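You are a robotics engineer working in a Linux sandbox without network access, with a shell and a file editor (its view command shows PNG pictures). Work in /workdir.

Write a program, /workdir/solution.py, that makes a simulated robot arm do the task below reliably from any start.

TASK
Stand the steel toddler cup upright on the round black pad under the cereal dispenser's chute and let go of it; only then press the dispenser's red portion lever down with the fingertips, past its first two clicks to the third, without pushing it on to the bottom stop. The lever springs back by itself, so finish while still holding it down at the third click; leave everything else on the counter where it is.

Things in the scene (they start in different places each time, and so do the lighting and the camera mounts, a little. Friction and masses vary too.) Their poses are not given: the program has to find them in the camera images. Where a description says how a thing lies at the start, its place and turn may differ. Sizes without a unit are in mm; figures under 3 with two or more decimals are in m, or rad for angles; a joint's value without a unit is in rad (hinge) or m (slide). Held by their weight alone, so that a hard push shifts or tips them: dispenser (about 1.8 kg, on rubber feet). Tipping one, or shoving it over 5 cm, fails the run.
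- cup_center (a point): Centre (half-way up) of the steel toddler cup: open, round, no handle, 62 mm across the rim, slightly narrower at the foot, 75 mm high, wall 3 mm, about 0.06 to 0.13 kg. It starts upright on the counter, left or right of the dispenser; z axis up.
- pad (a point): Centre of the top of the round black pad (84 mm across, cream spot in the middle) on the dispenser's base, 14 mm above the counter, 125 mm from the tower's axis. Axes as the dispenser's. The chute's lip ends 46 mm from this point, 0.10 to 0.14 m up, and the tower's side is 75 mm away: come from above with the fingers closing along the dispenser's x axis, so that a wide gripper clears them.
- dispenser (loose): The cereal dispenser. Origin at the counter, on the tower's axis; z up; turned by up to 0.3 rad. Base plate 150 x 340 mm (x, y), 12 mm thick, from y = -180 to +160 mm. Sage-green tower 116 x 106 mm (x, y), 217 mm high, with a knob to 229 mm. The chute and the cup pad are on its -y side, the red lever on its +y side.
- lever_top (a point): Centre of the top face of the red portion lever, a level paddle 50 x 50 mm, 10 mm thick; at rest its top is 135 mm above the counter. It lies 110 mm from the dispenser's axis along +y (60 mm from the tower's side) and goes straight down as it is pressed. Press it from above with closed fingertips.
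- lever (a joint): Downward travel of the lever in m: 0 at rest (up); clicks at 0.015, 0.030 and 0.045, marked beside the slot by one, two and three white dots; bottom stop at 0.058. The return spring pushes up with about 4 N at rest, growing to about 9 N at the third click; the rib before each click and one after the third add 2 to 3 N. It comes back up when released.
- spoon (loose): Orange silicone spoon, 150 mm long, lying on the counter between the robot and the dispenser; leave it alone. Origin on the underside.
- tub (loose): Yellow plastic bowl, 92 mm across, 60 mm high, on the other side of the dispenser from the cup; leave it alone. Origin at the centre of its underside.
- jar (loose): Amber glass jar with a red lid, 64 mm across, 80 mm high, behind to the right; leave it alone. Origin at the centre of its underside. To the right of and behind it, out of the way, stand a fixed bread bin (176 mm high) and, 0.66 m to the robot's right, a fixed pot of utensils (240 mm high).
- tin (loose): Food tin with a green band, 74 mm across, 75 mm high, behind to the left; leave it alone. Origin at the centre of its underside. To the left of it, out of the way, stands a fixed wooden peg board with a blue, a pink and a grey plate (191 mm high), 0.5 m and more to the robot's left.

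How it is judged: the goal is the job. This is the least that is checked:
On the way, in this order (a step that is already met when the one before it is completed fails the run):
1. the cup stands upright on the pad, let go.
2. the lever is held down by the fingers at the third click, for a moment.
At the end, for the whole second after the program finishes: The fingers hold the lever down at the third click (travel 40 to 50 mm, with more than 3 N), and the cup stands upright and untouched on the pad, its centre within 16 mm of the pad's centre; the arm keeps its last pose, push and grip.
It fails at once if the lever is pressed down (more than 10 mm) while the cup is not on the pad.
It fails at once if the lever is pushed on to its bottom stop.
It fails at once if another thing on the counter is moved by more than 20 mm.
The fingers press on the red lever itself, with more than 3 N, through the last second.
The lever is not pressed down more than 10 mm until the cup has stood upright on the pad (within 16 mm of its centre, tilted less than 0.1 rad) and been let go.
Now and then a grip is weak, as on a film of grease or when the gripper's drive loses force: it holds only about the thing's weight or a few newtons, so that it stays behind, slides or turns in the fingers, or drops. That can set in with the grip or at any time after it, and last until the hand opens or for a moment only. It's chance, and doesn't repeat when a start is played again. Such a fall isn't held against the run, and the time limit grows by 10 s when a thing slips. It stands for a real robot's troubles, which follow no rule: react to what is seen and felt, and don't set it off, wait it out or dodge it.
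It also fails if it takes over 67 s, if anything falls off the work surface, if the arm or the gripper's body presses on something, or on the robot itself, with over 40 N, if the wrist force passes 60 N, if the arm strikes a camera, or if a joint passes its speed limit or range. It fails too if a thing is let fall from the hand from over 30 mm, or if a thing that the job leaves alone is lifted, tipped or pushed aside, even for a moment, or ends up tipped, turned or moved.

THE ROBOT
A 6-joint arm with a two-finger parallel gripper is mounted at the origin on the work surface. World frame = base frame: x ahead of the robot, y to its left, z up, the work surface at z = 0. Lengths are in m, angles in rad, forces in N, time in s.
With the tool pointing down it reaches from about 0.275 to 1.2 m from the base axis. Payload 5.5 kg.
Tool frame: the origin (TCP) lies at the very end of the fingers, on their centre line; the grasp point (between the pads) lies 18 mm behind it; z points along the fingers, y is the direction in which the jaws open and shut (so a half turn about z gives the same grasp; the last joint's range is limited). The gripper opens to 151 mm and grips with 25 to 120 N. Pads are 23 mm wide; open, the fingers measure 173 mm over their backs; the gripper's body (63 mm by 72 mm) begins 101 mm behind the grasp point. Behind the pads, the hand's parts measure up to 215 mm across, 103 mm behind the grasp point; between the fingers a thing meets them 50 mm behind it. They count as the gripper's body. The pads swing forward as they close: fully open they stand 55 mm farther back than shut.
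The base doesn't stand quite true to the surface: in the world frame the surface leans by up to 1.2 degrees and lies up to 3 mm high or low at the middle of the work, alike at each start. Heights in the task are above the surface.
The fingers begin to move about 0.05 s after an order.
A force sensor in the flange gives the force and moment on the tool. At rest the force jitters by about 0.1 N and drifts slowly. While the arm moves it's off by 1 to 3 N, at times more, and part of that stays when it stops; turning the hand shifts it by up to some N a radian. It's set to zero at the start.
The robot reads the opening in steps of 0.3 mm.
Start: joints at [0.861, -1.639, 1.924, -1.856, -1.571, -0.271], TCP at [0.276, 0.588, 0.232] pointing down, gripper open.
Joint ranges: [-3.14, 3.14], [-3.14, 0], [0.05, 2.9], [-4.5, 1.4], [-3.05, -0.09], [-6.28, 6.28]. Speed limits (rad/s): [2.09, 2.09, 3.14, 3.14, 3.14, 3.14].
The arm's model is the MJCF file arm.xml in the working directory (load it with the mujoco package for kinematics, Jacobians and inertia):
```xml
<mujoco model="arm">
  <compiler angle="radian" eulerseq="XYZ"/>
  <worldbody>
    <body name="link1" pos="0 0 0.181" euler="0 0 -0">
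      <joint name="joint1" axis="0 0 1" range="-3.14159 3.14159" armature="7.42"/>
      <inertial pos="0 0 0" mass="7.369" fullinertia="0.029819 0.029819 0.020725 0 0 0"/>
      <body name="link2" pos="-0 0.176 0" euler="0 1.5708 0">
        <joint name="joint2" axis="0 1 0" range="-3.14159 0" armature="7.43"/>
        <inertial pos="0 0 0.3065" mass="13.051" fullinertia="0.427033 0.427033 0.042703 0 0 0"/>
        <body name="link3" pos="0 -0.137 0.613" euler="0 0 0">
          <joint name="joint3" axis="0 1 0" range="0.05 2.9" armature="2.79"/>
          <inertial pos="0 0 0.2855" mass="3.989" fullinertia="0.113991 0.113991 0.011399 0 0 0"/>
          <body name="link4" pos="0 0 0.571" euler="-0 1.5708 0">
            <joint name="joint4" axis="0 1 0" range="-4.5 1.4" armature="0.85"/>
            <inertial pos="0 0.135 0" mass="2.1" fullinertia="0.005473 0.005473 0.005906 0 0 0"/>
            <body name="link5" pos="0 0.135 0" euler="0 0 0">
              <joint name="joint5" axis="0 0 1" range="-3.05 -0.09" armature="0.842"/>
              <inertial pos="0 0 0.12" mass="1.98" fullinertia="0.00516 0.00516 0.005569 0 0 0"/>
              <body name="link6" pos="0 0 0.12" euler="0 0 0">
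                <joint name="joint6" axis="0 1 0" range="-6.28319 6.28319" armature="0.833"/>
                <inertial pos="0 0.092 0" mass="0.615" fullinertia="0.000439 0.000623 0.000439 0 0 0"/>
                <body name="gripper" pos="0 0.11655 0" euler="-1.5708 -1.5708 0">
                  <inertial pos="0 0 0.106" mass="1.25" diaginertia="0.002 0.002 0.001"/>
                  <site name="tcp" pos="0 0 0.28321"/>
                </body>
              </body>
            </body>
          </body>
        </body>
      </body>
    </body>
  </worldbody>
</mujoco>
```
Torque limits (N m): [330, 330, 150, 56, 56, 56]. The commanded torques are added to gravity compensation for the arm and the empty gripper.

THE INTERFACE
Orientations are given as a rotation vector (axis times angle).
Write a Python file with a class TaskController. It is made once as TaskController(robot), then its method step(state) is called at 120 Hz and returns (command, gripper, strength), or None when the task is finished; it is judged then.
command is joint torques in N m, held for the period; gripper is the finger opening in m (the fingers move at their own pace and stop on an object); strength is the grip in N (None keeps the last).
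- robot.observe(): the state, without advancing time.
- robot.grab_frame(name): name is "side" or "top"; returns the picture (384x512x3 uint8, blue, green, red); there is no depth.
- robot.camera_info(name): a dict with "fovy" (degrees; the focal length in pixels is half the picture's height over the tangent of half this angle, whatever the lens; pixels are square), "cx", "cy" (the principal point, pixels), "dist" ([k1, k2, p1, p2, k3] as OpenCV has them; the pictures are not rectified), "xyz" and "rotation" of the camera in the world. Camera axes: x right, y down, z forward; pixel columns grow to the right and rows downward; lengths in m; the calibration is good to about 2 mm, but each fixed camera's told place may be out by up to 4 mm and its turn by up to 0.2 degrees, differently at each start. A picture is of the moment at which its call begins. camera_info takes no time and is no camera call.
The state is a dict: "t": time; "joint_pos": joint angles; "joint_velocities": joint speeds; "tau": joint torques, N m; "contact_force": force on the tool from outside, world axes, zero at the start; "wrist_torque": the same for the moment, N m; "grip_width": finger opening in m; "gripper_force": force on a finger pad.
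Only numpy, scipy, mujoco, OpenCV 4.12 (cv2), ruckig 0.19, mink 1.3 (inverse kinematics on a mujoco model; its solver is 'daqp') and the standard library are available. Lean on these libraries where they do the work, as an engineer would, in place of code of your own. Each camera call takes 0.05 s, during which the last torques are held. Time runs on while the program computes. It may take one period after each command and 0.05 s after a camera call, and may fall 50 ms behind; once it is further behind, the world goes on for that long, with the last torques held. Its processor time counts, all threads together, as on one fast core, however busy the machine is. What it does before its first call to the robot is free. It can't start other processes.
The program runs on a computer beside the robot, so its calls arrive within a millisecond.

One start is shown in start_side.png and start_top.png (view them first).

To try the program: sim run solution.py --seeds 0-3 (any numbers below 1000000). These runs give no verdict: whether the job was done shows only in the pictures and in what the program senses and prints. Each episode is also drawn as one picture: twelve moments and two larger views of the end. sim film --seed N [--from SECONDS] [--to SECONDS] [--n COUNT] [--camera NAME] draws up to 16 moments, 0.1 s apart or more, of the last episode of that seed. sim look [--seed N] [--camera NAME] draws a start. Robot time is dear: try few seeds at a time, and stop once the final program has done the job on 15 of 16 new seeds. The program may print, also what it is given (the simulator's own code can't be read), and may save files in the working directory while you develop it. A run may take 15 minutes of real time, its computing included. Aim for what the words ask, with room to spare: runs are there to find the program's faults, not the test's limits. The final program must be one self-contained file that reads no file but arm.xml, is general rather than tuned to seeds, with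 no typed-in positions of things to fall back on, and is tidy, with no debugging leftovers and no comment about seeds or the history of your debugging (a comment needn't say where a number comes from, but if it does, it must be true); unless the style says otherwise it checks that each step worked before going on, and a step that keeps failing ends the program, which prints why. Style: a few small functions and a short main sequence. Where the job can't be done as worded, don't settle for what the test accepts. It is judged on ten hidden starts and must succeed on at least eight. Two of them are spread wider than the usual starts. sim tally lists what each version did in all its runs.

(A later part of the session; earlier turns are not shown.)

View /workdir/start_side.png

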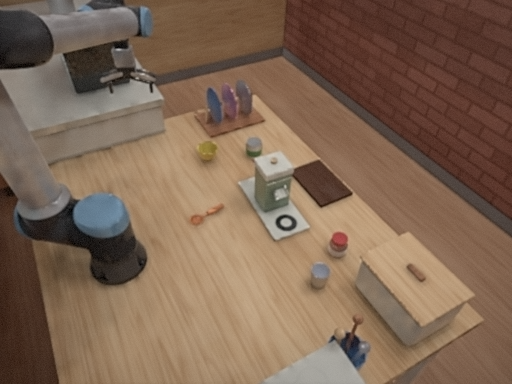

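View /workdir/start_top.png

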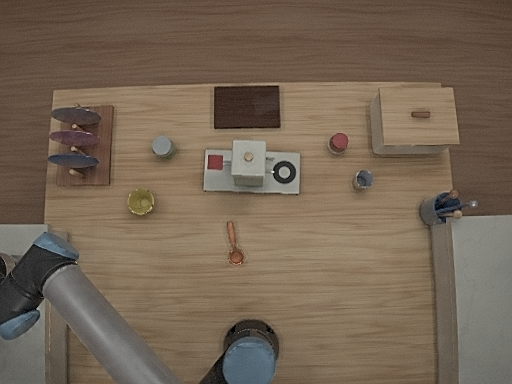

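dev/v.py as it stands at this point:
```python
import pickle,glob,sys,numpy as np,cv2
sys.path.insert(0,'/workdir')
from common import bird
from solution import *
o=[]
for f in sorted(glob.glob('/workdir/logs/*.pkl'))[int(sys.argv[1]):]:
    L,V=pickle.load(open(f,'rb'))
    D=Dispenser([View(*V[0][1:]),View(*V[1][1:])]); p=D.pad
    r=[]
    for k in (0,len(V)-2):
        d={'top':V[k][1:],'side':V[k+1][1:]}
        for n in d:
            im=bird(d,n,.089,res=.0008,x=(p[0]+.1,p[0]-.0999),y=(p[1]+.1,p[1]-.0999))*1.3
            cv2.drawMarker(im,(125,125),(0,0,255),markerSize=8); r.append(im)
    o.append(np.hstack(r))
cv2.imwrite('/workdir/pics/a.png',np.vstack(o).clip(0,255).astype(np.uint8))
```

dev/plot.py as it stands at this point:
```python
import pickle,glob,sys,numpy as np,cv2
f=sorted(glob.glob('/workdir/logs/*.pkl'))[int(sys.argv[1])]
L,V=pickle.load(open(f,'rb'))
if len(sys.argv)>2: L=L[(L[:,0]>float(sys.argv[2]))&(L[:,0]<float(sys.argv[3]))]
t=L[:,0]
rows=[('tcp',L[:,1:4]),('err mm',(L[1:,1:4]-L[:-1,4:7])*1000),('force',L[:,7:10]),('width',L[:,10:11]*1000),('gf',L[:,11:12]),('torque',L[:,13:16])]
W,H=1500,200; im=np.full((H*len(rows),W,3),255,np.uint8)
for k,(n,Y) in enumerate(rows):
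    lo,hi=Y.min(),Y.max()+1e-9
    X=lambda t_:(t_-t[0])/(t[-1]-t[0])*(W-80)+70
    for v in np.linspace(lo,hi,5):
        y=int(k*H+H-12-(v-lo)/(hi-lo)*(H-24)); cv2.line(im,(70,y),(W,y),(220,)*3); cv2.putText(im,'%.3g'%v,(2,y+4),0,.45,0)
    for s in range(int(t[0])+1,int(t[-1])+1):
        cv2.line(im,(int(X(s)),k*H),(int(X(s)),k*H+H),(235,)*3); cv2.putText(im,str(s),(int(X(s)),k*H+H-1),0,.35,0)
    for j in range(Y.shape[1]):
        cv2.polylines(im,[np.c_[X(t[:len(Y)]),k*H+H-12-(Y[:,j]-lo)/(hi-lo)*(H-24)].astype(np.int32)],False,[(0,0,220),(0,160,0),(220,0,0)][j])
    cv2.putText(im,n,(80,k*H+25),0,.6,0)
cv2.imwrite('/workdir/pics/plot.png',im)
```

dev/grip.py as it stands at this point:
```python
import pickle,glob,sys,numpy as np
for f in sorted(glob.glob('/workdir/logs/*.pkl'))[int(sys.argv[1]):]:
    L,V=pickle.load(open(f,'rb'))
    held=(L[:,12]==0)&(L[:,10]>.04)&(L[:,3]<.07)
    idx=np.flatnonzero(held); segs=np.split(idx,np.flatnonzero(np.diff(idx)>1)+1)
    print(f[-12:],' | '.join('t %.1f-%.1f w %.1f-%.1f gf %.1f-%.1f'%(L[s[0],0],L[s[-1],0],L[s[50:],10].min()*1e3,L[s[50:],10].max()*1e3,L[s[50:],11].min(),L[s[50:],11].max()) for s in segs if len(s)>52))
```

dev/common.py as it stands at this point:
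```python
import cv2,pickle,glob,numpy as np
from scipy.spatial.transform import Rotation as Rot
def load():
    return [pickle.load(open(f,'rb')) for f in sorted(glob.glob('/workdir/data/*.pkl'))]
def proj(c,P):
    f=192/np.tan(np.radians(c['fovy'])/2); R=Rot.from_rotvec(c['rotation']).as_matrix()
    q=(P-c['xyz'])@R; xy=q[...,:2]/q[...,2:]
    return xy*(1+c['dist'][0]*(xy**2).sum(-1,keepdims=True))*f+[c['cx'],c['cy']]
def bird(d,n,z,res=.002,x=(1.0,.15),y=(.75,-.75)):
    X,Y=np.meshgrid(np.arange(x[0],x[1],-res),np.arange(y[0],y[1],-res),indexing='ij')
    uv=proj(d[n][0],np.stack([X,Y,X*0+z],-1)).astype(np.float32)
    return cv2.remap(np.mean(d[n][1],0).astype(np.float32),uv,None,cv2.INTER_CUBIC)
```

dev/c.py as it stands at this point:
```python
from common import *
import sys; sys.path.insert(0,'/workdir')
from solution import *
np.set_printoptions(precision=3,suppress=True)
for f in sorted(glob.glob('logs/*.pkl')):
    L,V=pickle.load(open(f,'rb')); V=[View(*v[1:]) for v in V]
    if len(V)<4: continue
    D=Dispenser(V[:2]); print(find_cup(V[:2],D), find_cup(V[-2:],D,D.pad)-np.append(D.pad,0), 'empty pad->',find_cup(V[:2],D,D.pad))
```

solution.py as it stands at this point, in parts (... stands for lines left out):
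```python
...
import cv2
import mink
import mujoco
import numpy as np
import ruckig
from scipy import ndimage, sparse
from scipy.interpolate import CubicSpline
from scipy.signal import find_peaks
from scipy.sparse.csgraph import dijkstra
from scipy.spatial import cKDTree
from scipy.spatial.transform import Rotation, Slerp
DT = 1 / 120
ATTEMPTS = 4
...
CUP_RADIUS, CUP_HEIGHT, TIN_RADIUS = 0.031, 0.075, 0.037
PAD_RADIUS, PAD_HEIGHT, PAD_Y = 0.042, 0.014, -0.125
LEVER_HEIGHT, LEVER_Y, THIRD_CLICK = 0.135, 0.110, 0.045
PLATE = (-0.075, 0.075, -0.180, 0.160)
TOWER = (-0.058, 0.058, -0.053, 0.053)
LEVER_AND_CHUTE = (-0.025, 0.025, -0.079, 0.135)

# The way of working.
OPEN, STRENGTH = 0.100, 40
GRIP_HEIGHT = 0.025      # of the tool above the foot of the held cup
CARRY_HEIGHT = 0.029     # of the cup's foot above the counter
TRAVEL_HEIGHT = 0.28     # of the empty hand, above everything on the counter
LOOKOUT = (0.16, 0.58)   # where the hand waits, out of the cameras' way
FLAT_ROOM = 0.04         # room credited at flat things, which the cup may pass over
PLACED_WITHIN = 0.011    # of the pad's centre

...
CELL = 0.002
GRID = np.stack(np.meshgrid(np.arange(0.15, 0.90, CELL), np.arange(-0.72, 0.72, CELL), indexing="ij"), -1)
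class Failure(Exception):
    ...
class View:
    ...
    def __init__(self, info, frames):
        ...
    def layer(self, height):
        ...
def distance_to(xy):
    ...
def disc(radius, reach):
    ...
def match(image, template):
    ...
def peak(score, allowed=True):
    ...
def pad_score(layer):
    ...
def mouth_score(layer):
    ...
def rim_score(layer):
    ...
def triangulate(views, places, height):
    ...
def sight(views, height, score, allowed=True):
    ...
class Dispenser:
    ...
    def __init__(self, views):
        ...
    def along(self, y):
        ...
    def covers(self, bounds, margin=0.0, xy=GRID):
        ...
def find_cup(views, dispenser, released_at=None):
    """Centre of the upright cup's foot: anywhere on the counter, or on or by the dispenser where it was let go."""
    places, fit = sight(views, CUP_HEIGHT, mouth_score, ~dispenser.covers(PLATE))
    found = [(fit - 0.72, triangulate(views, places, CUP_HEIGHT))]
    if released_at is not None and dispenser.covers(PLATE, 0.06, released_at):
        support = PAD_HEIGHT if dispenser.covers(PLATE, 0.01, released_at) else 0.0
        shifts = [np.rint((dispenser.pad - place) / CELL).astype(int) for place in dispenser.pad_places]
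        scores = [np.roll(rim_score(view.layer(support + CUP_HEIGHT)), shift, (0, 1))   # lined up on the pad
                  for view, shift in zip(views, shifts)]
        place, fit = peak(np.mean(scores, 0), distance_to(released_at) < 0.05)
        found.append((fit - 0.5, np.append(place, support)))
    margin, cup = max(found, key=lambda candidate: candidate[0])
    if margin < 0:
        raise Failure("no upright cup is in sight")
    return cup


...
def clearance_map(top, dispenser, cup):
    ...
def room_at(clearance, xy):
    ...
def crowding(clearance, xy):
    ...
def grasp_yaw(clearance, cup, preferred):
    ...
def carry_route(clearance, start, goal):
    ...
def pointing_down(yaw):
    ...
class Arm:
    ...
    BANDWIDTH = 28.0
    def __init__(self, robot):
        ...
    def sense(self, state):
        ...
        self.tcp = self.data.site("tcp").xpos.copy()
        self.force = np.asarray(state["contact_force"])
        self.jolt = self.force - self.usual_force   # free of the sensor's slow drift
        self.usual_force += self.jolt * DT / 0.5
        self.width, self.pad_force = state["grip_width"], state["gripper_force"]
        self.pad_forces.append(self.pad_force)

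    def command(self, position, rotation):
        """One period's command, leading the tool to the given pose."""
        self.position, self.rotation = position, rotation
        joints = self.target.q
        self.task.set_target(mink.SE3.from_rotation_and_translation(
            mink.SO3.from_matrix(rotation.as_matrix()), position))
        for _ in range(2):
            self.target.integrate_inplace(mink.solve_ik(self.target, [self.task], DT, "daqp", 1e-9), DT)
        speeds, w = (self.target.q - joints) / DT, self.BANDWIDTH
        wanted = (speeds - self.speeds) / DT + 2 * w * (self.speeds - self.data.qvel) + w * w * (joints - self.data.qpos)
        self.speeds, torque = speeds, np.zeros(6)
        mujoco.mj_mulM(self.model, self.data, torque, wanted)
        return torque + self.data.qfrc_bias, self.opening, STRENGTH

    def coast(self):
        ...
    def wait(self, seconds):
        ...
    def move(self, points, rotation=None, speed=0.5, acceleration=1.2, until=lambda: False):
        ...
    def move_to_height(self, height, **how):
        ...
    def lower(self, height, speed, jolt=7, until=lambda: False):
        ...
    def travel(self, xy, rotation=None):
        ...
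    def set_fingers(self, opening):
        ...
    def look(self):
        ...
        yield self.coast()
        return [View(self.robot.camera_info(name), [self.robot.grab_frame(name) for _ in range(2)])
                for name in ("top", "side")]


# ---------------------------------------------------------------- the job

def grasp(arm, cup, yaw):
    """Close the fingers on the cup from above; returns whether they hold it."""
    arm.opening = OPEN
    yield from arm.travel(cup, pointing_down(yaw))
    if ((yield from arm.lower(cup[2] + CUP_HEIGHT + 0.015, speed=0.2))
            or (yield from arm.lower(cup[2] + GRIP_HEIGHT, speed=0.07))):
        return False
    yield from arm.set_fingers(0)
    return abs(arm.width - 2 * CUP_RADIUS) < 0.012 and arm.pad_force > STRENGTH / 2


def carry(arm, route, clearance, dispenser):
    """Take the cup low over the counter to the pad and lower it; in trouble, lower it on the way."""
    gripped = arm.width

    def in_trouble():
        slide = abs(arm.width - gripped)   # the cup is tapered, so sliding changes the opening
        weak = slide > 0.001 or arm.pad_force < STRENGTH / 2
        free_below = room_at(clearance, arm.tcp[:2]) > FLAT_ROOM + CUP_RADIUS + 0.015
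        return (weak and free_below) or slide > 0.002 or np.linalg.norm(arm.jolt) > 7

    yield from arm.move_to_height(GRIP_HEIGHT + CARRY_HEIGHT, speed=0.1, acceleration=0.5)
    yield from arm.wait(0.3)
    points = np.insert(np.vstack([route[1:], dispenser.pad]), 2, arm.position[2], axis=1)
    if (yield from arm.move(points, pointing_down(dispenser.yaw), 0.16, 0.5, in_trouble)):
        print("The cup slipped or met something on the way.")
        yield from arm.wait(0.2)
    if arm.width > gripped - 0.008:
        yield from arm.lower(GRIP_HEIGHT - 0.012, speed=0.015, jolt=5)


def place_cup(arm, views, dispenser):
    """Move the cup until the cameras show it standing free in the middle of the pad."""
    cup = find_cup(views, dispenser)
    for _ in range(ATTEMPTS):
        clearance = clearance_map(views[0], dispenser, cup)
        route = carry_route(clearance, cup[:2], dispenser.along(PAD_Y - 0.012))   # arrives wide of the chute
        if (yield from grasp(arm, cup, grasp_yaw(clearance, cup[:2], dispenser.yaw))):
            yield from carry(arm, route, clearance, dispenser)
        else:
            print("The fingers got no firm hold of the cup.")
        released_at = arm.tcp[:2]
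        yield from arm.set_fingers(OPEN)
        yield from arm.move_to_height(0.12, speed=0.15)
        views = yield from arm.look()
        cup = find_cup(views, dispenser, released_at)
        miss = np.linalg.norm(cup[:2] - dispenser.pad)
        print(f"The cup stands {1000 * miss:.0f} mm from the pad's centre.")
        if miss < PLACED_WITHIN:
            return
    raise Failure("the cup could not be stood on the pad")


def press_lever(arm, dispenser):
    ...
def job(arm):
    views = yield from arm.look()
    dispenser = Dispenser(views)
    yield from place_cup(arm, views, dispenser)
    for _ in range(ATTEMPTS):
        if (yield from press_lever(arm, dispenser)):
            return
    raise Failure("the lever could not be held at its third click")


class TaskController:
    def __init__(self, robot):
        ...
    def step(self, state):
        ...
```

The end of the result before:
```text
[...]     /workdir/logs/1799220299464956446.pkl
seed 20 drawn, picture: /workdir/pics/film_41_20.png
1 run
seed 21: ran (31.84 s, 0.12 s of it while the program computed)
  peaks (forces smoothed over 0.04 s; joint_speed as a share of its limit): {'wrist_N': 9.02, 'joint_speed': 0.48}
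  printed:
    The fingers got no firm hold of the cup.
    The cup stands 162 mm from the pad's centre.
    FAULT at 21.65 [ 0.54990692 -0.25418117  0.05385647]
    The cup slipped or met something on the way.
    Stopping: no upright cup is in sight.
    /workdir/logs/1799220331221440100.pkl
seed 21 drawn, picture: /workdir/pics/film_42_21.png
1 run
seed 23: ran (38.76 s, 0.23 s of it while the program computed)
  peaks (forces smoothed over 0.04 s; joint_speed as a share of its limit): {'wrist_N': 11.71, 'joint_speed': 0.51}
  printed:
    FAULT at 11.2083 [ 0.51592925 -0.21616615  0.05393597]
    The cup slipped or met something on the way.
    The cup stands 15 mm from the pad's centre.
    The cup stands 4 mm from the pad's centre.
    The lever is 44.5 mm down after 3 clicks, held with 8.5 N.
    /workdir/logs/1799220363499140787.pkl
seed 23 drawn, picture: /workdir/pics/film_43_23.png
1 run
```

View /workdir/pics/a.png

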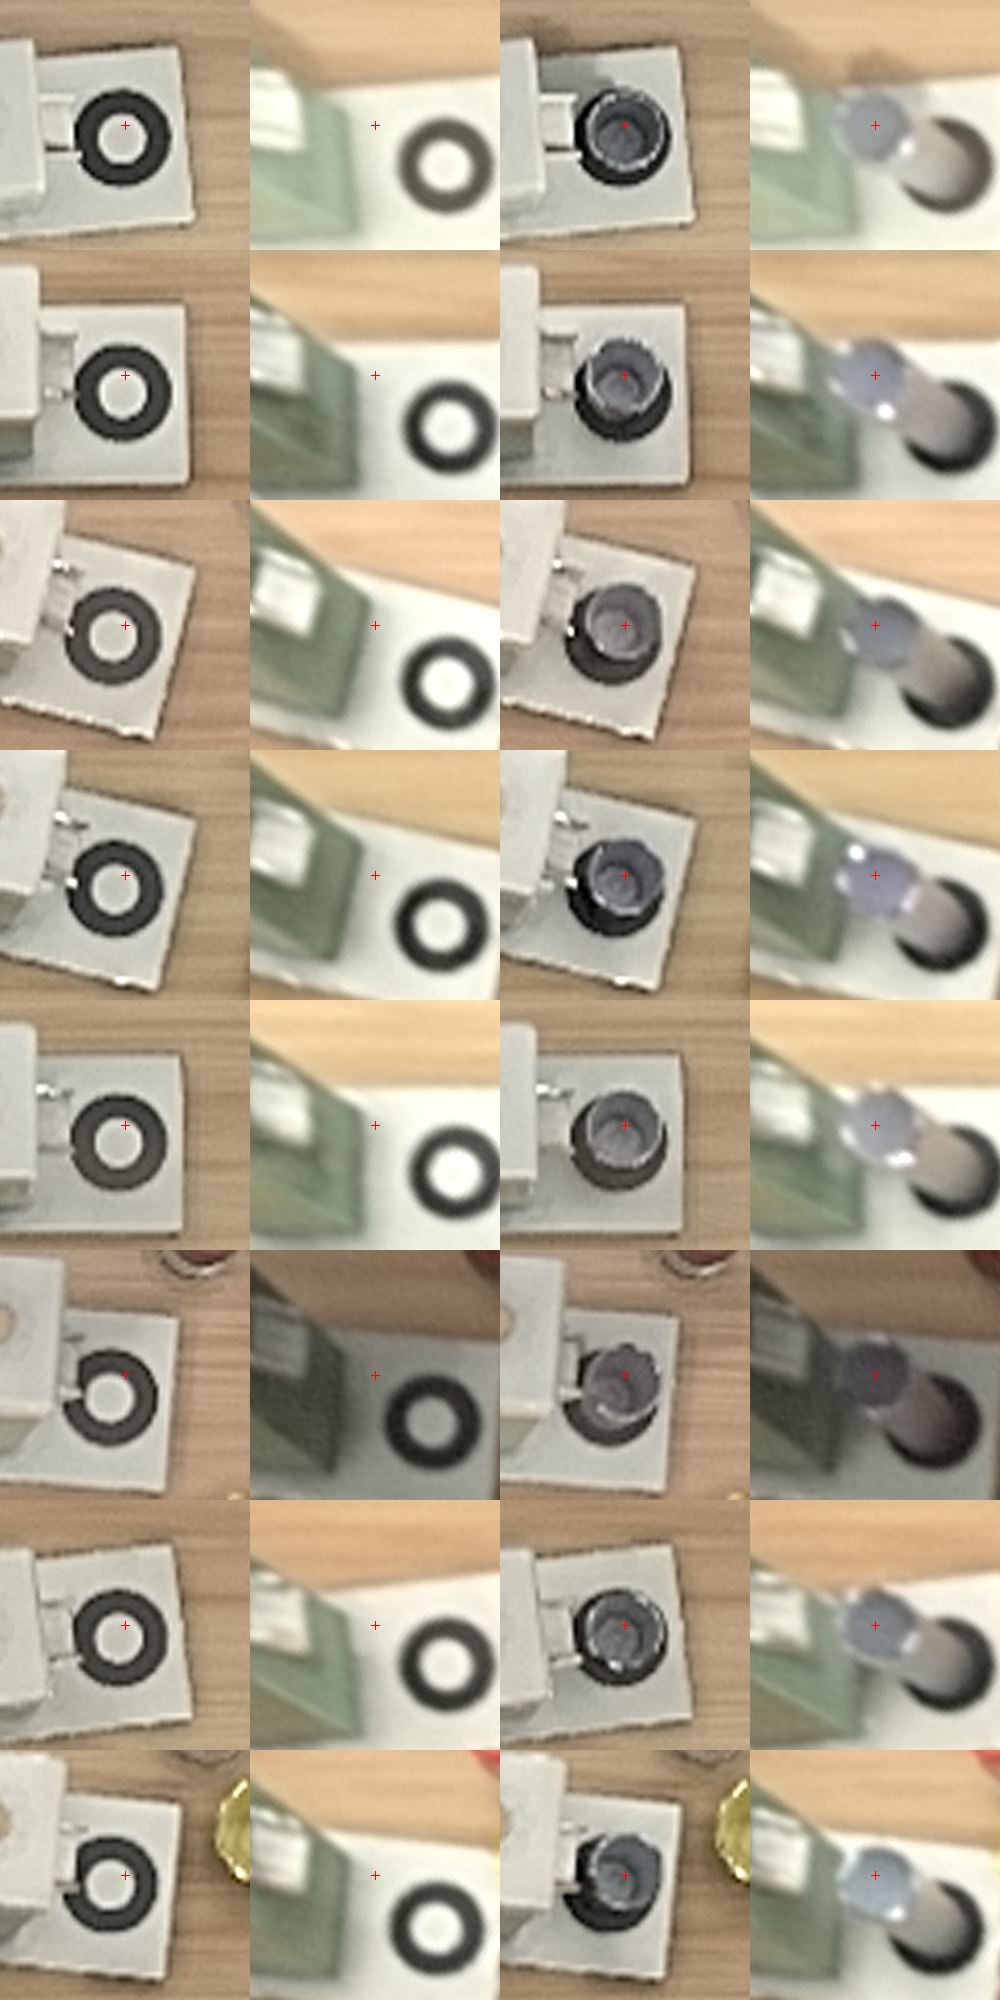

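```bash
cd /workdir; python dev/v.py -3; python dev/plot.py -2; python dev/grip.py -3; sim film --seed 21 --from 21.4 --to 26 --n 12
```

View /workdir/pics/a.png

View /workdir/pics/plot.png

```text
64956446.pkl t 7.3-10.3 w 57.9-65.9 gf 0.0-42.6 | t 20.6-25.7 w 56.7-58.5 gf 30.7-46.2
21440100.pkl t 7.1-7.9 w 55.2-57.0 gf 14.1-46.3 | t 18.6-22.1 w 41.0-65.9 gf 0.0-42.1
99140787.pkl t 5.8-11.6 w 58.8-65.9 gf 0.0-42.2 | t 21.5-24.7 w 59.4-59.7 gf 40.4-42.4
picture: /workdir/pics/part_0_21.png
```

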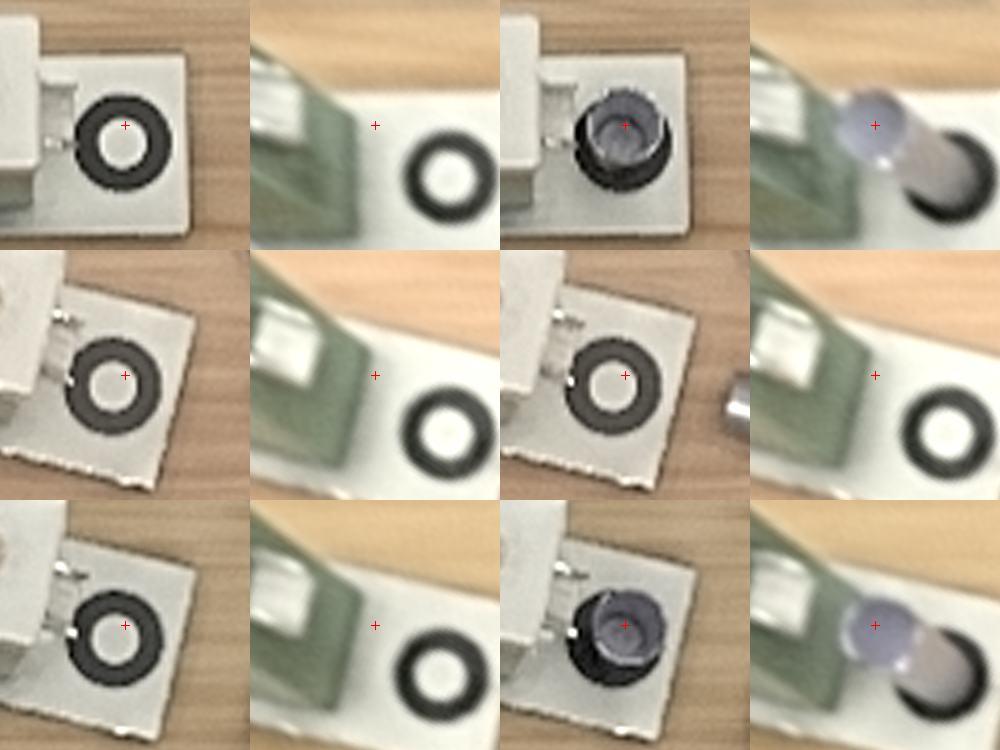

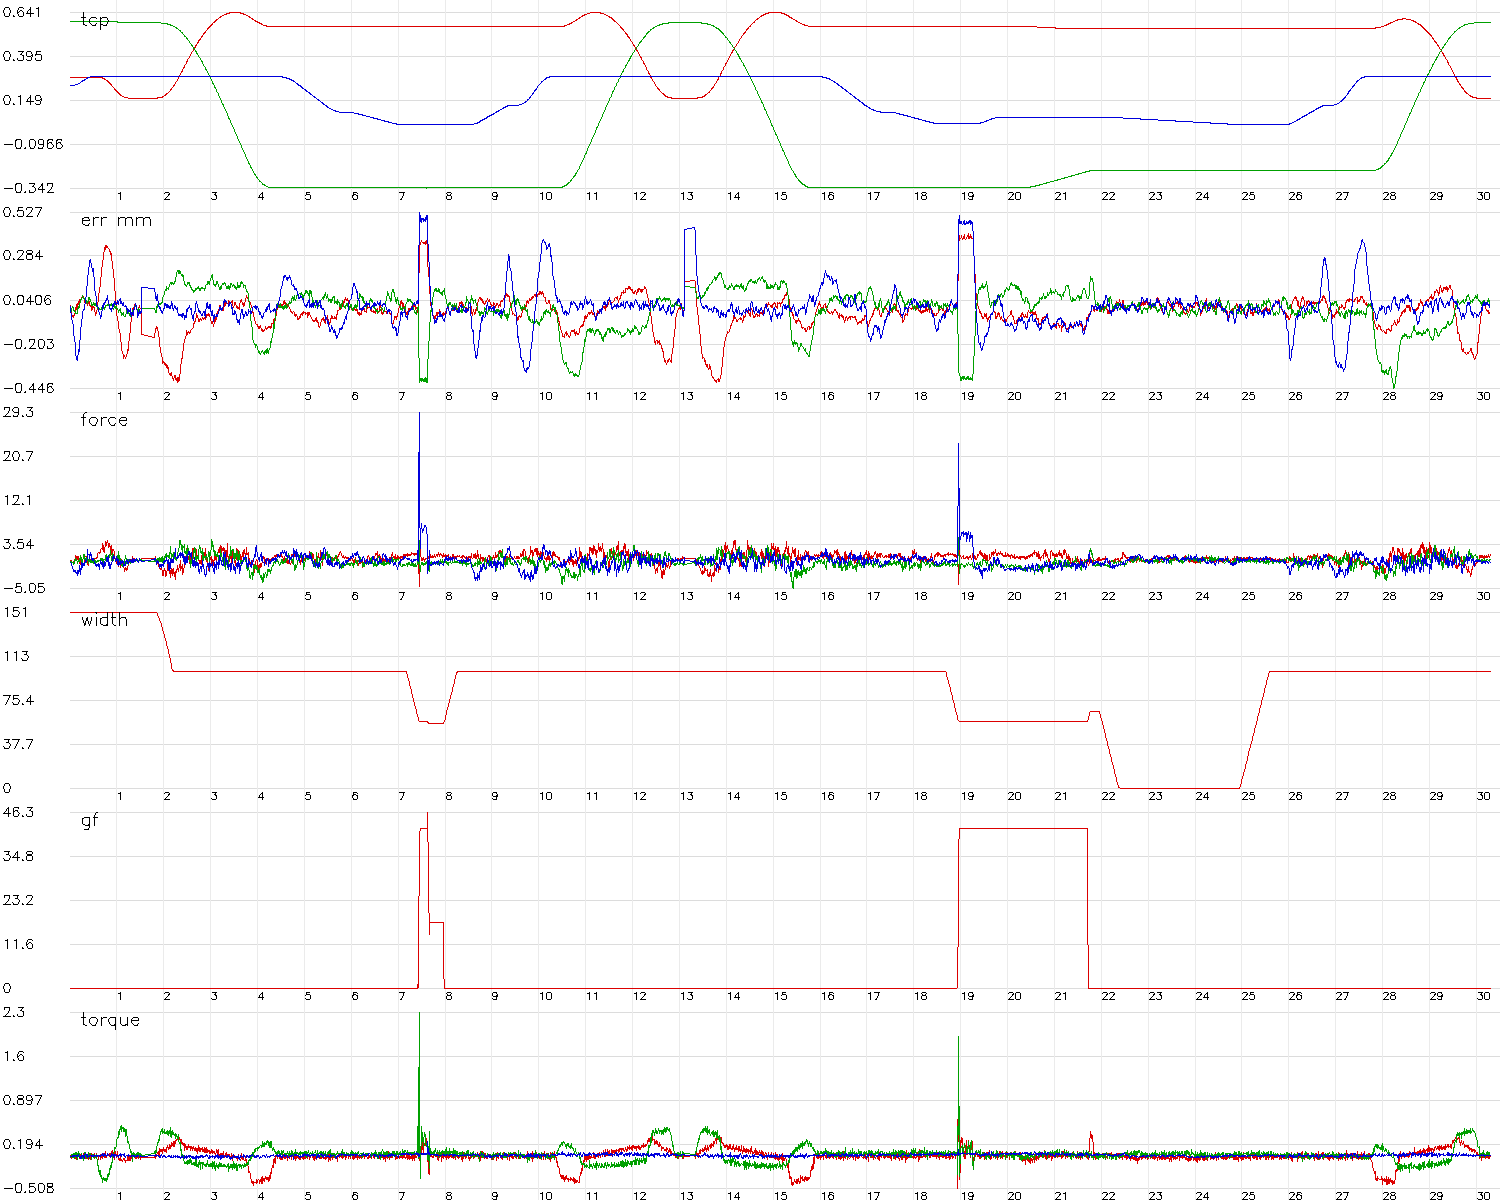

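```bash
cd /workdir; cat > dev/c.py <<'E'
from common import *
import sys; sys.path.insert(0,'/workdir')
from solution import *
np.set_printoptions(precision=4,suppress=True,linewidth=160)
fs=sorted(glob.glob('logs/*.pkl'))
if len(sys.argv)<2:
  L,V=pickle.load(open(fs[-3],'rb')); m=(L[:,0]>21)&(L[:,0]<26); print(L[m][::20][:,[0,1,2,3,9,10,11]])
for f in fs[int(sys.argv[1]) if len(sys.argv)>1 else 0:]:
    L,V=pickle.load(open(f,'rb')); V=[View(*v[1:]) for v in V]
    if len(V)<4: continue
    D=Dispenser(V[:2]); r=[]
    for vs in (V[-2:],V[:2]):
        sh=[np.rint((D.pad-p)/CELL).astype(int) for p in D.pad_places]
        r.append(peak(np.mean([np.roll(rim_score(v.layer(.089)),s,(0,1)) for v,s in zip(vs,sh)],0),distance_to(D.pad)<.05)[1])
    m=[peak(mouth_score(v.layer(.075)),~D.covers(PLATE))[1] for v in (V[0],V[-2])]
    print('rim %.2f empty %.2f | mouth %.2f none %.2f'%(*r,*m),len(D.pad_places),'padfit %.2f %.2f'%tuple(peak(pad_score(v.layer(.014)))[1] for v in V[:2]))
E
python dev/c.py
```

```text
[[21.0083  0.4694 -0.3237  0.0219  5.7639  0.0585 41.93  ]
 [21.175   0.4694 -0.3237  0.0219  6.7801  0.0585 41.934 ]
 [21.3417  0.469  -0.3233  0.0239 -1.9566  0.0585 42.2404]
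 [21.5083  0.469  -0.3232  0.0375 -1.74    0.0585 42.2395]
 [21.675   0.469  -0.3232  0.0514 -0.9621  0.0585 42.2378]
 [21.8417  0.4689 -0.3232  0.0539 -0.7525  0.0585 42.2433]
 [22.0083  0.4689 -0.3231  0.0539 -0.7292  0.0585 42.2413]
 [22.175   0.469  -0.3231  0.0539 -0.5783  0.0585 42.2424]
 [22.3417  0.4722 -0.3196  0.0539 -0.8445  0.0585 42.2422]
 [22.5083  0.4844 -0.3064  0.0539  0.1679  0.0585 42.2434]
 [22.675   0.5024 -0.2876  0.0539 -1.1549  0.0585 42.2427]
 [22.8417  0.5208 -0.269   0.0539 -0.0267  0.0585 42.2441]
 [23.0083  0.5392 -0.2502  0.0539 -2.0759  0.0585 42.2423]
 [23.175   0.5565 -0.2305  0.0539 -1.5308  0.0585 42.2425]
 [23.3417  0.5716 -0.209   0.0539 -1.2118  0.0585 42.2412]
 [23.5083  0.5839 -0.1859  0.0539 -0.6121  0.0585 42.2437]
 [23.675   0.5928 -0.1613  0.0539 -0.6186  0.0585 42.2424]
 [23.8417  0.5983 -0.1356  0.0539  0.4104  0.0585 42.2426]
 [24.0083  0.601  -0.1097  0.0539 -1.4904  0.0585 42.2459]
 [24.175   0.6021 -0.0902  0.0539 -1.0476  0.0585 42.2469]
 [24.3417  0.6019 -0.0839  0.0539 -0.7705  0.0585 42.2447]
 [24.5083  0.6019 -0.0839  0.0532 -0.8056  0.0585 42.244 ]
 [24.675   0.6019 -0.0839  0.0507 -0.6197  0.0585 42.243 ]
 [24.8417  0.6019 -0.0839  0.0482 -0.3062  0.0585 42.2414]
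 [25.0083  0.6019 -0.084   0.0457 -0.6126  0.0567 42.002 ]
 [25.175   0.6019 -0.0839  0.0432 -0.2842  0.0567 42.0092]
 [25.3417  0.6019 -0.0839  0.0407 -0.7677  0.0567 42.0168]
 [25.5083  0.6019 -0.0839  0.0382  0.4902  0.0567 42.0144]
 [25.675   0.602  -0.0841  0.0359  9.5919  0.0567 42.0941]
 [25.8417  0.602  -0.084   0.0358  0.589   0.0713  0.    ]]
rim 0.77 empty 0.32 | mouth 0.94 none 0.62 2 padfit 0.94 0.92
rim 0.65 empty 0.39 | mouth 0.90 none 0.63 2 padfit 0.94 0.92
rim 0.75 empty 0.38 | mouth 0.91 none 0.62 2 padfit 0.95 0.90
rim 0.79 empty 0.29 | mouth 0.94 none 0.63 2 padfit 0.93 0.90
rim 0.79 empty 0.30 | mouth 0.95 none 0.66 2 padfit 0.95 0.94
rim 0.74 empty 0.30 | mouth 0.93 none 0.62 2 padfit 0.95 0.92
rim 0.77 empty 0.30 | mouth 0.94 none 0.64 2 padfit 0.97 0.92
rim 0.66 empty 0.31 | mouth 0.93 none 0.64 2 padfit 0.95 0.92
rim 0.72 empty 0.41 | mouth 0.92 none 0.65 2 padfit 0.95 0.95
rim 0.75 empty 0.40 | mouth 0.94 none 0.67 2 padfit 0.95 0.91
rim 0.75 empty 0.28 | mouth 0.93 none 0.61 2 padfit 0.95 0.91
rim 0.76 empty 0.30 | mouth 0.95 none 0.68 2 padfit 0.93 0.91
rim 0.72 empty 0.36 | mouth 0.95 none 0.61 2 padfit 0.96 0.92
rim 0.71 empty 0.28 | mouth 0.90 none 0.64 2 padfit 0.90 0.93
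rim 0.68 empty 0.39 | mouth 0.93 none 0.63 2 padfit 0.95 0.92
rim 0.73 empty 0.31 | mouth 0.96 none 0.65 2 padfit 0.90 0.92
rim 0.77 empty 0.40 | mouth 0.94 none 0.67 2 padfit 0.95 0.91
rim 0.28 empty 0.28 | mouth 0.93 none 0.61 2 padfit 0.95 0.91
rim 0.80 empty 0.30 | mouth 0.95 none 0.68 2 padfit 0.93 0.91
```

```bash
cd /workdir; python - <<'E'
s=open('solution.py').read()
s=s.replace("    return abs(arm.width - 2 * CUP_RADIUS) < 0.012 and arm.pad_force > STRENGTH / 2\n","    return holding(arm)\n")
s=s.replace('''def grasp(arm, cup, yaw):''','''def holding(arm):
    return abs(arm.width - 2 * CUP_RADIUS) < 0.012


def grasp(arm, cup, yaw):''')
a=s.index("def carry(arm"); b=s.index("def place_cup")
s=s[:a]+'''def carry(arm, route, yaw):
    """Take the cup low along the route; stops and returns False if it slips or meets something."""
    gripped = arm.width

    def slipping():   # the cup is tapered, so the opening changes when it moves in the fingers
        return abs(arm.width - gripped) > 0.0007 or arm.pad_force < STRENGTH / 2

    if (yield from arm.move_to_height(GRIP_HEIGHT + CARRY_HEIGHT, speed=0.1, acceleration=0.5, until=slipping)):
        return False
    yield from arm.wait(0.3)
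    return not (yield from arm.move(np.insert(route[1:], 2, arm.position[2], axis=1), pointing_down(yaw),
                                    speed=0.16, acceleration=0.5, until=lambda: slipping() or arm.bumped()))


def seek_level_ground(arm, route, clearance, dispenser):
    """Ease the cup to the nearest place on the route where it can stand."""
    level = (room_at(clearance, route) > FLAT_ROOM + CUP_RADIUS) | dispenser.covers(PLATE, -0.02, route)
    places = np.vstack([route[0], route[level]])
    nearest = places[np.linalg.norm(places - arm.tcp[:2], axis=1).argmin()]
    yield from arm.wait(0.2)
    yield from arm.move(np.append(nearest, arm.position[2]), speed=0.05, acceleration=0.3,
                        until=lambda: arm.bumped() or not holding(arm))


def let_go(arm):
    """Lower the cup, if it is still held, until it stands; then open and withdraw."""
    yield from arm.lower(0.0, speed=0.015, jolt=5, until=lambda: not holding(arm))
    yield from arm.set_fingers(max(arm.opening, RELEASED))
    yield from arm.move_to_height(0.12, speed=0.15)


'''+s[b:]
a=s.index("        route = carry_route("); b=s.index("        views = yield from arm.look()\n        cup =")
s=s[:a]+'''        wide_of_chute = dispenser.along(PAD_Y - 0.012)
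        route = np.vstack([carry_route(clearance, cup[:2], wide_of_chute), dispenser.pad])
        if not (yield from grasp(arm, cup, grasp_yaw(clearance, cup[:2], dispenser.yaw))):
            print("The fingers missed the cup.")
        elif not (yield from carry(arm, route, dispenser.yaw)):
            print("The cup slipped or met something on the way.")
            yield from seek_level_ground(arm, route, clearance, dispenser)
        released_at = arm.tcp[:2]
        yield from let_go(arm)
'''+s[b:]
s=s.replace("OPEN, STRENGTH = 0.100, 40\n","OPEN, RELEASED = 0.100, 0.088   # finger openings for taking the cup and for leaving it\nSTRENGTH = 40\n")
s=s.replace('''    def command(self''','''    def bumped(self):
        return np.linalg.norm(self.jolt) > 7

    def command(self''')
s=s.replace("fit - 0.72","fit - 0.75")
open('solution.py','w').write(s)
E
mkdir -p looks; for s in $(seq 1000 1119); do f=$(sim look --seed $s --camera top | cut -d' ' -f2); mv $f looks/$s.png; done
cat > dev/d.py <<'E'
from common import *
import sys; sys.path.insert(0,'/workdir')
from solution import *
D=load(); info=dict(D[0]['top'][0]); info['xyz']=np.mean([d['top'][0]['xyz'] for d in D],0); info['rotation']=np.mean([d['top'][0]['rotation'] for d in D],0)
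R=[]
for f in sorted(glob.glob('looks/*.png')):
    v=View(info,[cv2.imread(f)]); d=Dispenser([v,v]); S=mouth_score(v.layer(.075)); ok=~d.covers(PLATE)
    p,fit=peak(S,ok); _,f2=peak(S,ok&(distance_to(p)>.05)); cl=clearance_map(v,d,p); yaw=grasp_yaw(cl,p,d.yaw)
    u=np.array([np.cos(yaw),np.sin(yaw)]); fr=room_at(cl,p+np.outer([-.09,-.06,.06,.09],u)).min()
    r=carry_route(cl,p,d.along(PAD_Y-.012)); far=np.linalg.norm(r-d.pad,axis=1)>.09
    loc=(r-d.origin)@d.axes; tw=np.hypot(np.maximum(abs(loc[:,0])-.058,0),np.maximum(abs(loc[:,1])-.053,0))
    R.append([int(f[6:10]),*p,fit,f2,*d.origin,d.yaw,peak(pad_score(v.layer(.014)))[1],yaw-d.yaw,fr,room_at(cl,r[far]).min(),tw[far].min(),np.linalg.norm(r,axis=1).min(),room_at(cl,d.pad+np.outer([-.06,.06],d.axes[:,0])).min()])
R=np.array(R)
for k,n in enumerate('seed cx cy fit second dx dy dyaw padfit turn fingerroom routeroom tower rmin padroom'.split()):
    o=np.argsort(R[:,k]); print(n.ljust(10),'low',[(int(R[i,0]),round(float(R[i,k]),3)) for i in o[:3]],'high',[(int(R[i,0]),round(float(R[i,k]),3)) for i in o[-3:]])
E
python dev/d.py
```

```text
seed       low [(1000, 1000.0), (1001, 1001.0), (1002, 1002.0)] high [(1117, 1117.0), (1118, 1118.0), (1119, 1119.0)]
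cx         low [(1102, 0.348), (1031, 0.354), (1073, 0.356)] high [(1089, 0.636), (1088, 0.644), (1104, 0.67)]
cy         low [(1103, -0.506), (1062, -0.504), (1078, -0.492)] high [(1095, 0.536), (1088, 0.572), (1104, 0.594)]
fit        low [(1104, 0.611), (1088, 0.658), (1024, 0.891)] high [(1011, 0.958), (1117, 0.959), (1093, 0.96)]
second     low [(1104, 0.586), (1058, 0.597), (1048, 0.603)] high [(1066, 0.695), (1099, 0.7), (1025, 0.708)]
dx         low [(1097, 0.448), (1066, 0.457), (1021, 0.46)] high [(1080, 0.661), (1015, 0.663), (1065, 0.727)]
dy         low [(1088, -0.154), (1056, -0.117), (1028, -0.115)] high [(1054, 0.146), (1069, 0.149), (1070, 0.184)]
dyaw       low [(1065, -0.706), (1110, -0.308), (1027, -0.3)] high [(1063, 0.316), (1014, 0.327), (1010, 0.327)]
padfit     low [(1086, 0.834), (1056, 0.851), (1096, 0.862)] high [(1046, 0.971), (1070, 0.971), (1059, 0.972)]
turn       low [(1047, -1.396), (1056, -1.222), (1051, -1.134)] high [(1087, 1.134), (1050, 1.222), (1066, 1.222)]
fingerroom low [(1104, 0.022), (1088, 0.035), (1100, 0.046)] high [(1082, 0.179), (1016, 0.194), (1031, 0.199)]
routeroom  low [(1024, 0.04), (1119, 0.04), (1088, 0.04)] high [(1062, 0.088), (1066, 0.088), (1007, 0.089)]
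tower      low [(1076, 0.081), (1073, 0.082), (1044, 0.086)] high [(1062, 0.175), (1007, 0.176), (1103, 0.176)]
rmin       low [(1097, 0.327), (1029, 0.329), (1084, 0.332)] high [(1041, 0.626), (1002, 0.64), (1063, 0.654)]
padroom    low [(1082, 0.026), (1007, 0.027), (1043, 0.027)] high [(1086, 0.03), (1096, 0.03), (1110, 0.03)]
```

```bash
cd /workdir; python -c "
import cv2,numpy as np
im=[cv2.resize(cv2.imread(f'looks/{s}.png')[60:290],None,fx=1.7,fy=1.7,interpolation=cv2.INTER_CUBIC) for s in (1088,1104,1065,1076,1073,1047,1086,1097)]
cv2.imwrite('pics/m.png',np.vstack([np.hstack(im[k:k+2]) for k in range(0,8,2)]))"
```

View /workdir/pics/m.png

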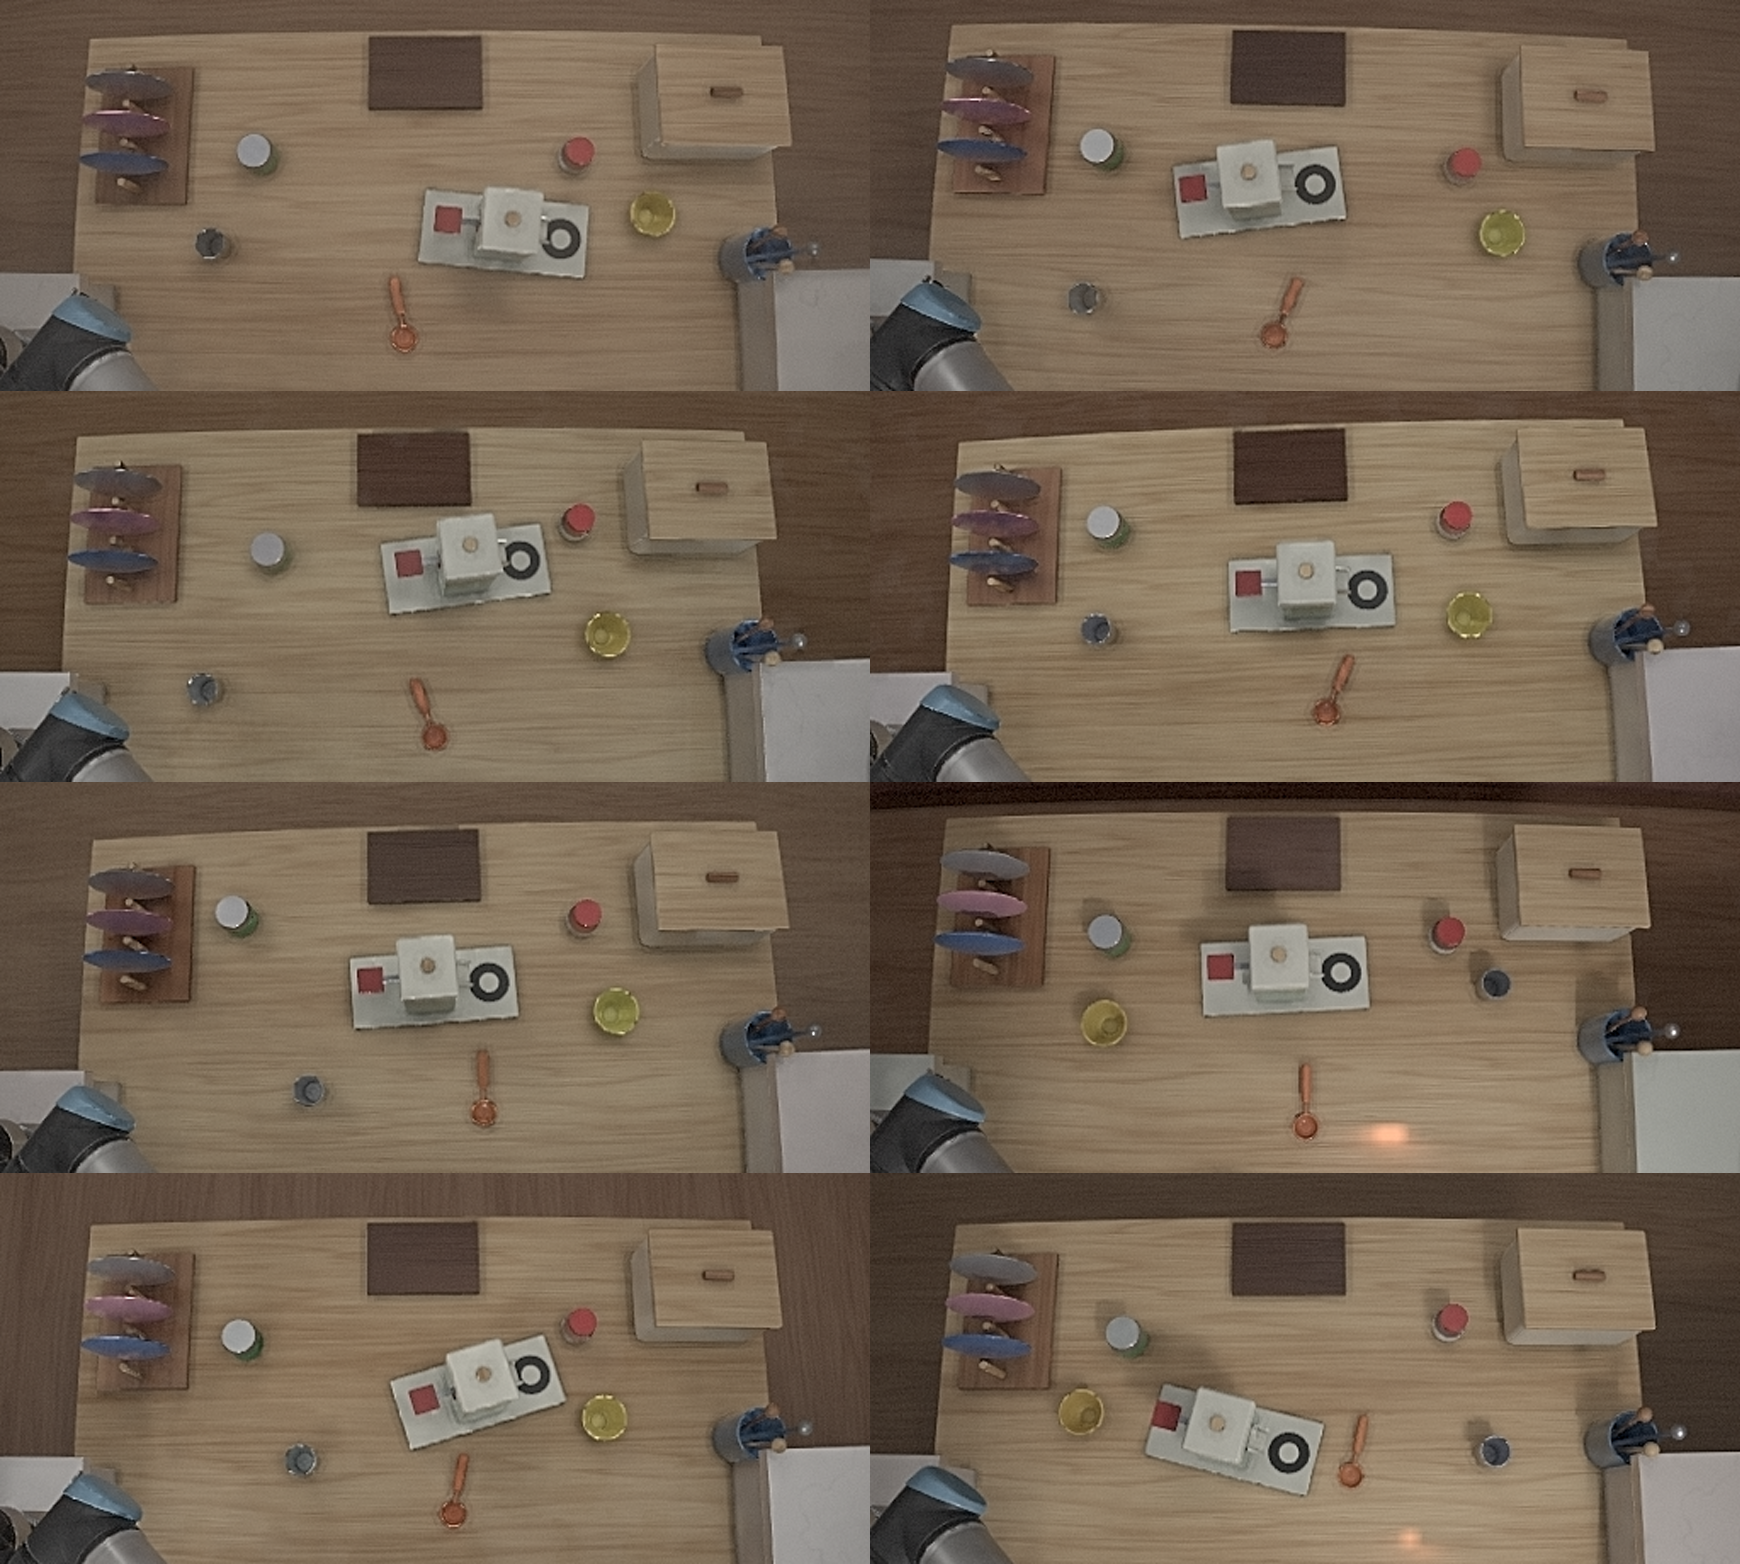

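```bash
cd /workdir; cat > dev/e.py <<'E'
from common import *
import sys; sys.path.insert(0,'/workdir')
from solution import *
np.set_printoptions(precision=2,suppress=True,linewidth=170)
D=load(); info=dict(D[0]['top'][0]); info['xyz']=np.mean([d['top'][0]['xyz'] for d in D],0); info['rotation']=np.mean([d['top'][0]['rotation'] for d in D],0)
X,Y=GRID[...,0],GRID[...,1]; F=[]
for f in sorted(glob.glob('looks/*.png')):
    v=View(info,[cv2.imread(f)]); l,b,g=v.layer(.075)
    fit=match(np.minimum(b,.4),disc(.030,.042)); ok=(cv2.blur(b,(19,19))>.1)&(abs(Y)<.56)
    p1,_=peak(fit,ok); p2,_=peak(fit,ok&(distance_to(p1)>.05))
    tin,cup=(p1,p2) if p1[0]+.2*p1[1]>p2[0]+.2*p2[1] else (p2,p1)
    band=cv2.dilate(cv2.GaussianBlur(g-.4*b,(0,0),2),np.uint8(disc(.046,.05)>.5))
    big=ndimage.maximum_filter(match(b, disc(TIN_RADIUS, 0.051)), 15)
    lb=cv2.blur(l,(19,19)); sd=np.sqrt(np.maximum(cv2.blur(l*l,(19,19))-lb*lb,0))
    F.append([[room_at(m,p) for m in (fit,fit-big,fit-match(b, disc(TIN_RADIUS, 0.051)),lb,sd,band)] for p in (cup,tin)])
    if f[6:10] in('1088','1104','1065'):
        print(f,cup,tin,np.array(F[-1]))
    if '1065' in f:
        S=pad_score(v.layer(.014)); p,s=peak(S); print('pad',p,s,peak(S,distance_to(p)>.05))
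F=np.array(F)
for k,n in enumerate('fit sz szlocal lum sd band'.split()): print(n,'cup',np.sort(F[:,0,k])[[0,1,2,60,-3,-2,-1]],'tin',np.sort(F[:,1,k])[[0,1,2,60,-3,-2,-1]])
np.save('dev/F.npy',F)
E
python dev/e.py
```

```text
looks/1065.png [0.37 0.44] [0.66 0.32] [[ 0.95  0.07  0.07 -0.43  0.16  0.  ]
 [ 0.9  -0.07 -0.07  0.17  0.01  0.07]]
pad [ 0.65 -0.2 ] 0.8880646 (array([0.36, 0.7 ]), np.float32(0.49626464))
looks/1088.png [0.48 0.43] [0.67 0.35] [[ 0.89 -0.    0.03 -0.52  0.11  0.01]
 [ 0.89 -0.07 -0.07  0.26  0.01  0.09]]
looks/1104.png [0.37 0.42] [0.68 0.4 ] [[ 0.9  -0.    0.01 -0.37  0.11  0.01]
 [ 0.87 -0.1  -0.09  0.31  0.01  0.13]]
fit cup [0.89 0.89 0.9  0.94 0.96 0.96 0.96] tin [0.83 0.83 0.84 0.89 0.91 0.91 0.92]
sz cup [-0.   -0.    0.    0.07  0.1   0.1   0.11] tin [-0.11 -0.11 -0.1  -0.06 -0.03 -0.01 -0.  ]
szlocal cup [0.01 0.01 0.01 0.07 0.11 0.11 0.12] tin [-0.11 -0.1  -0.1  -0.06 -0.03 -0.    0.  ]
lum cup [-0.96 -0.93 -0.9  -0.45 -0.23 -0.17 -0.16] tin [-0.01  0.01  0.02  0.22  0.36  0.37  0.41]
sd cup [0.08 0.08 0.1  0.16 0.22 0.23 0.25] tin [0.01 0.01 0.01 0.01 0.02 0.02 0.03]
band cup [-0.   -0.   -0.    0.01  0.08  0.08  0.1 ] tin [0.06 0.06 0.07 0.11 0.2  0.22 0.24]
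```

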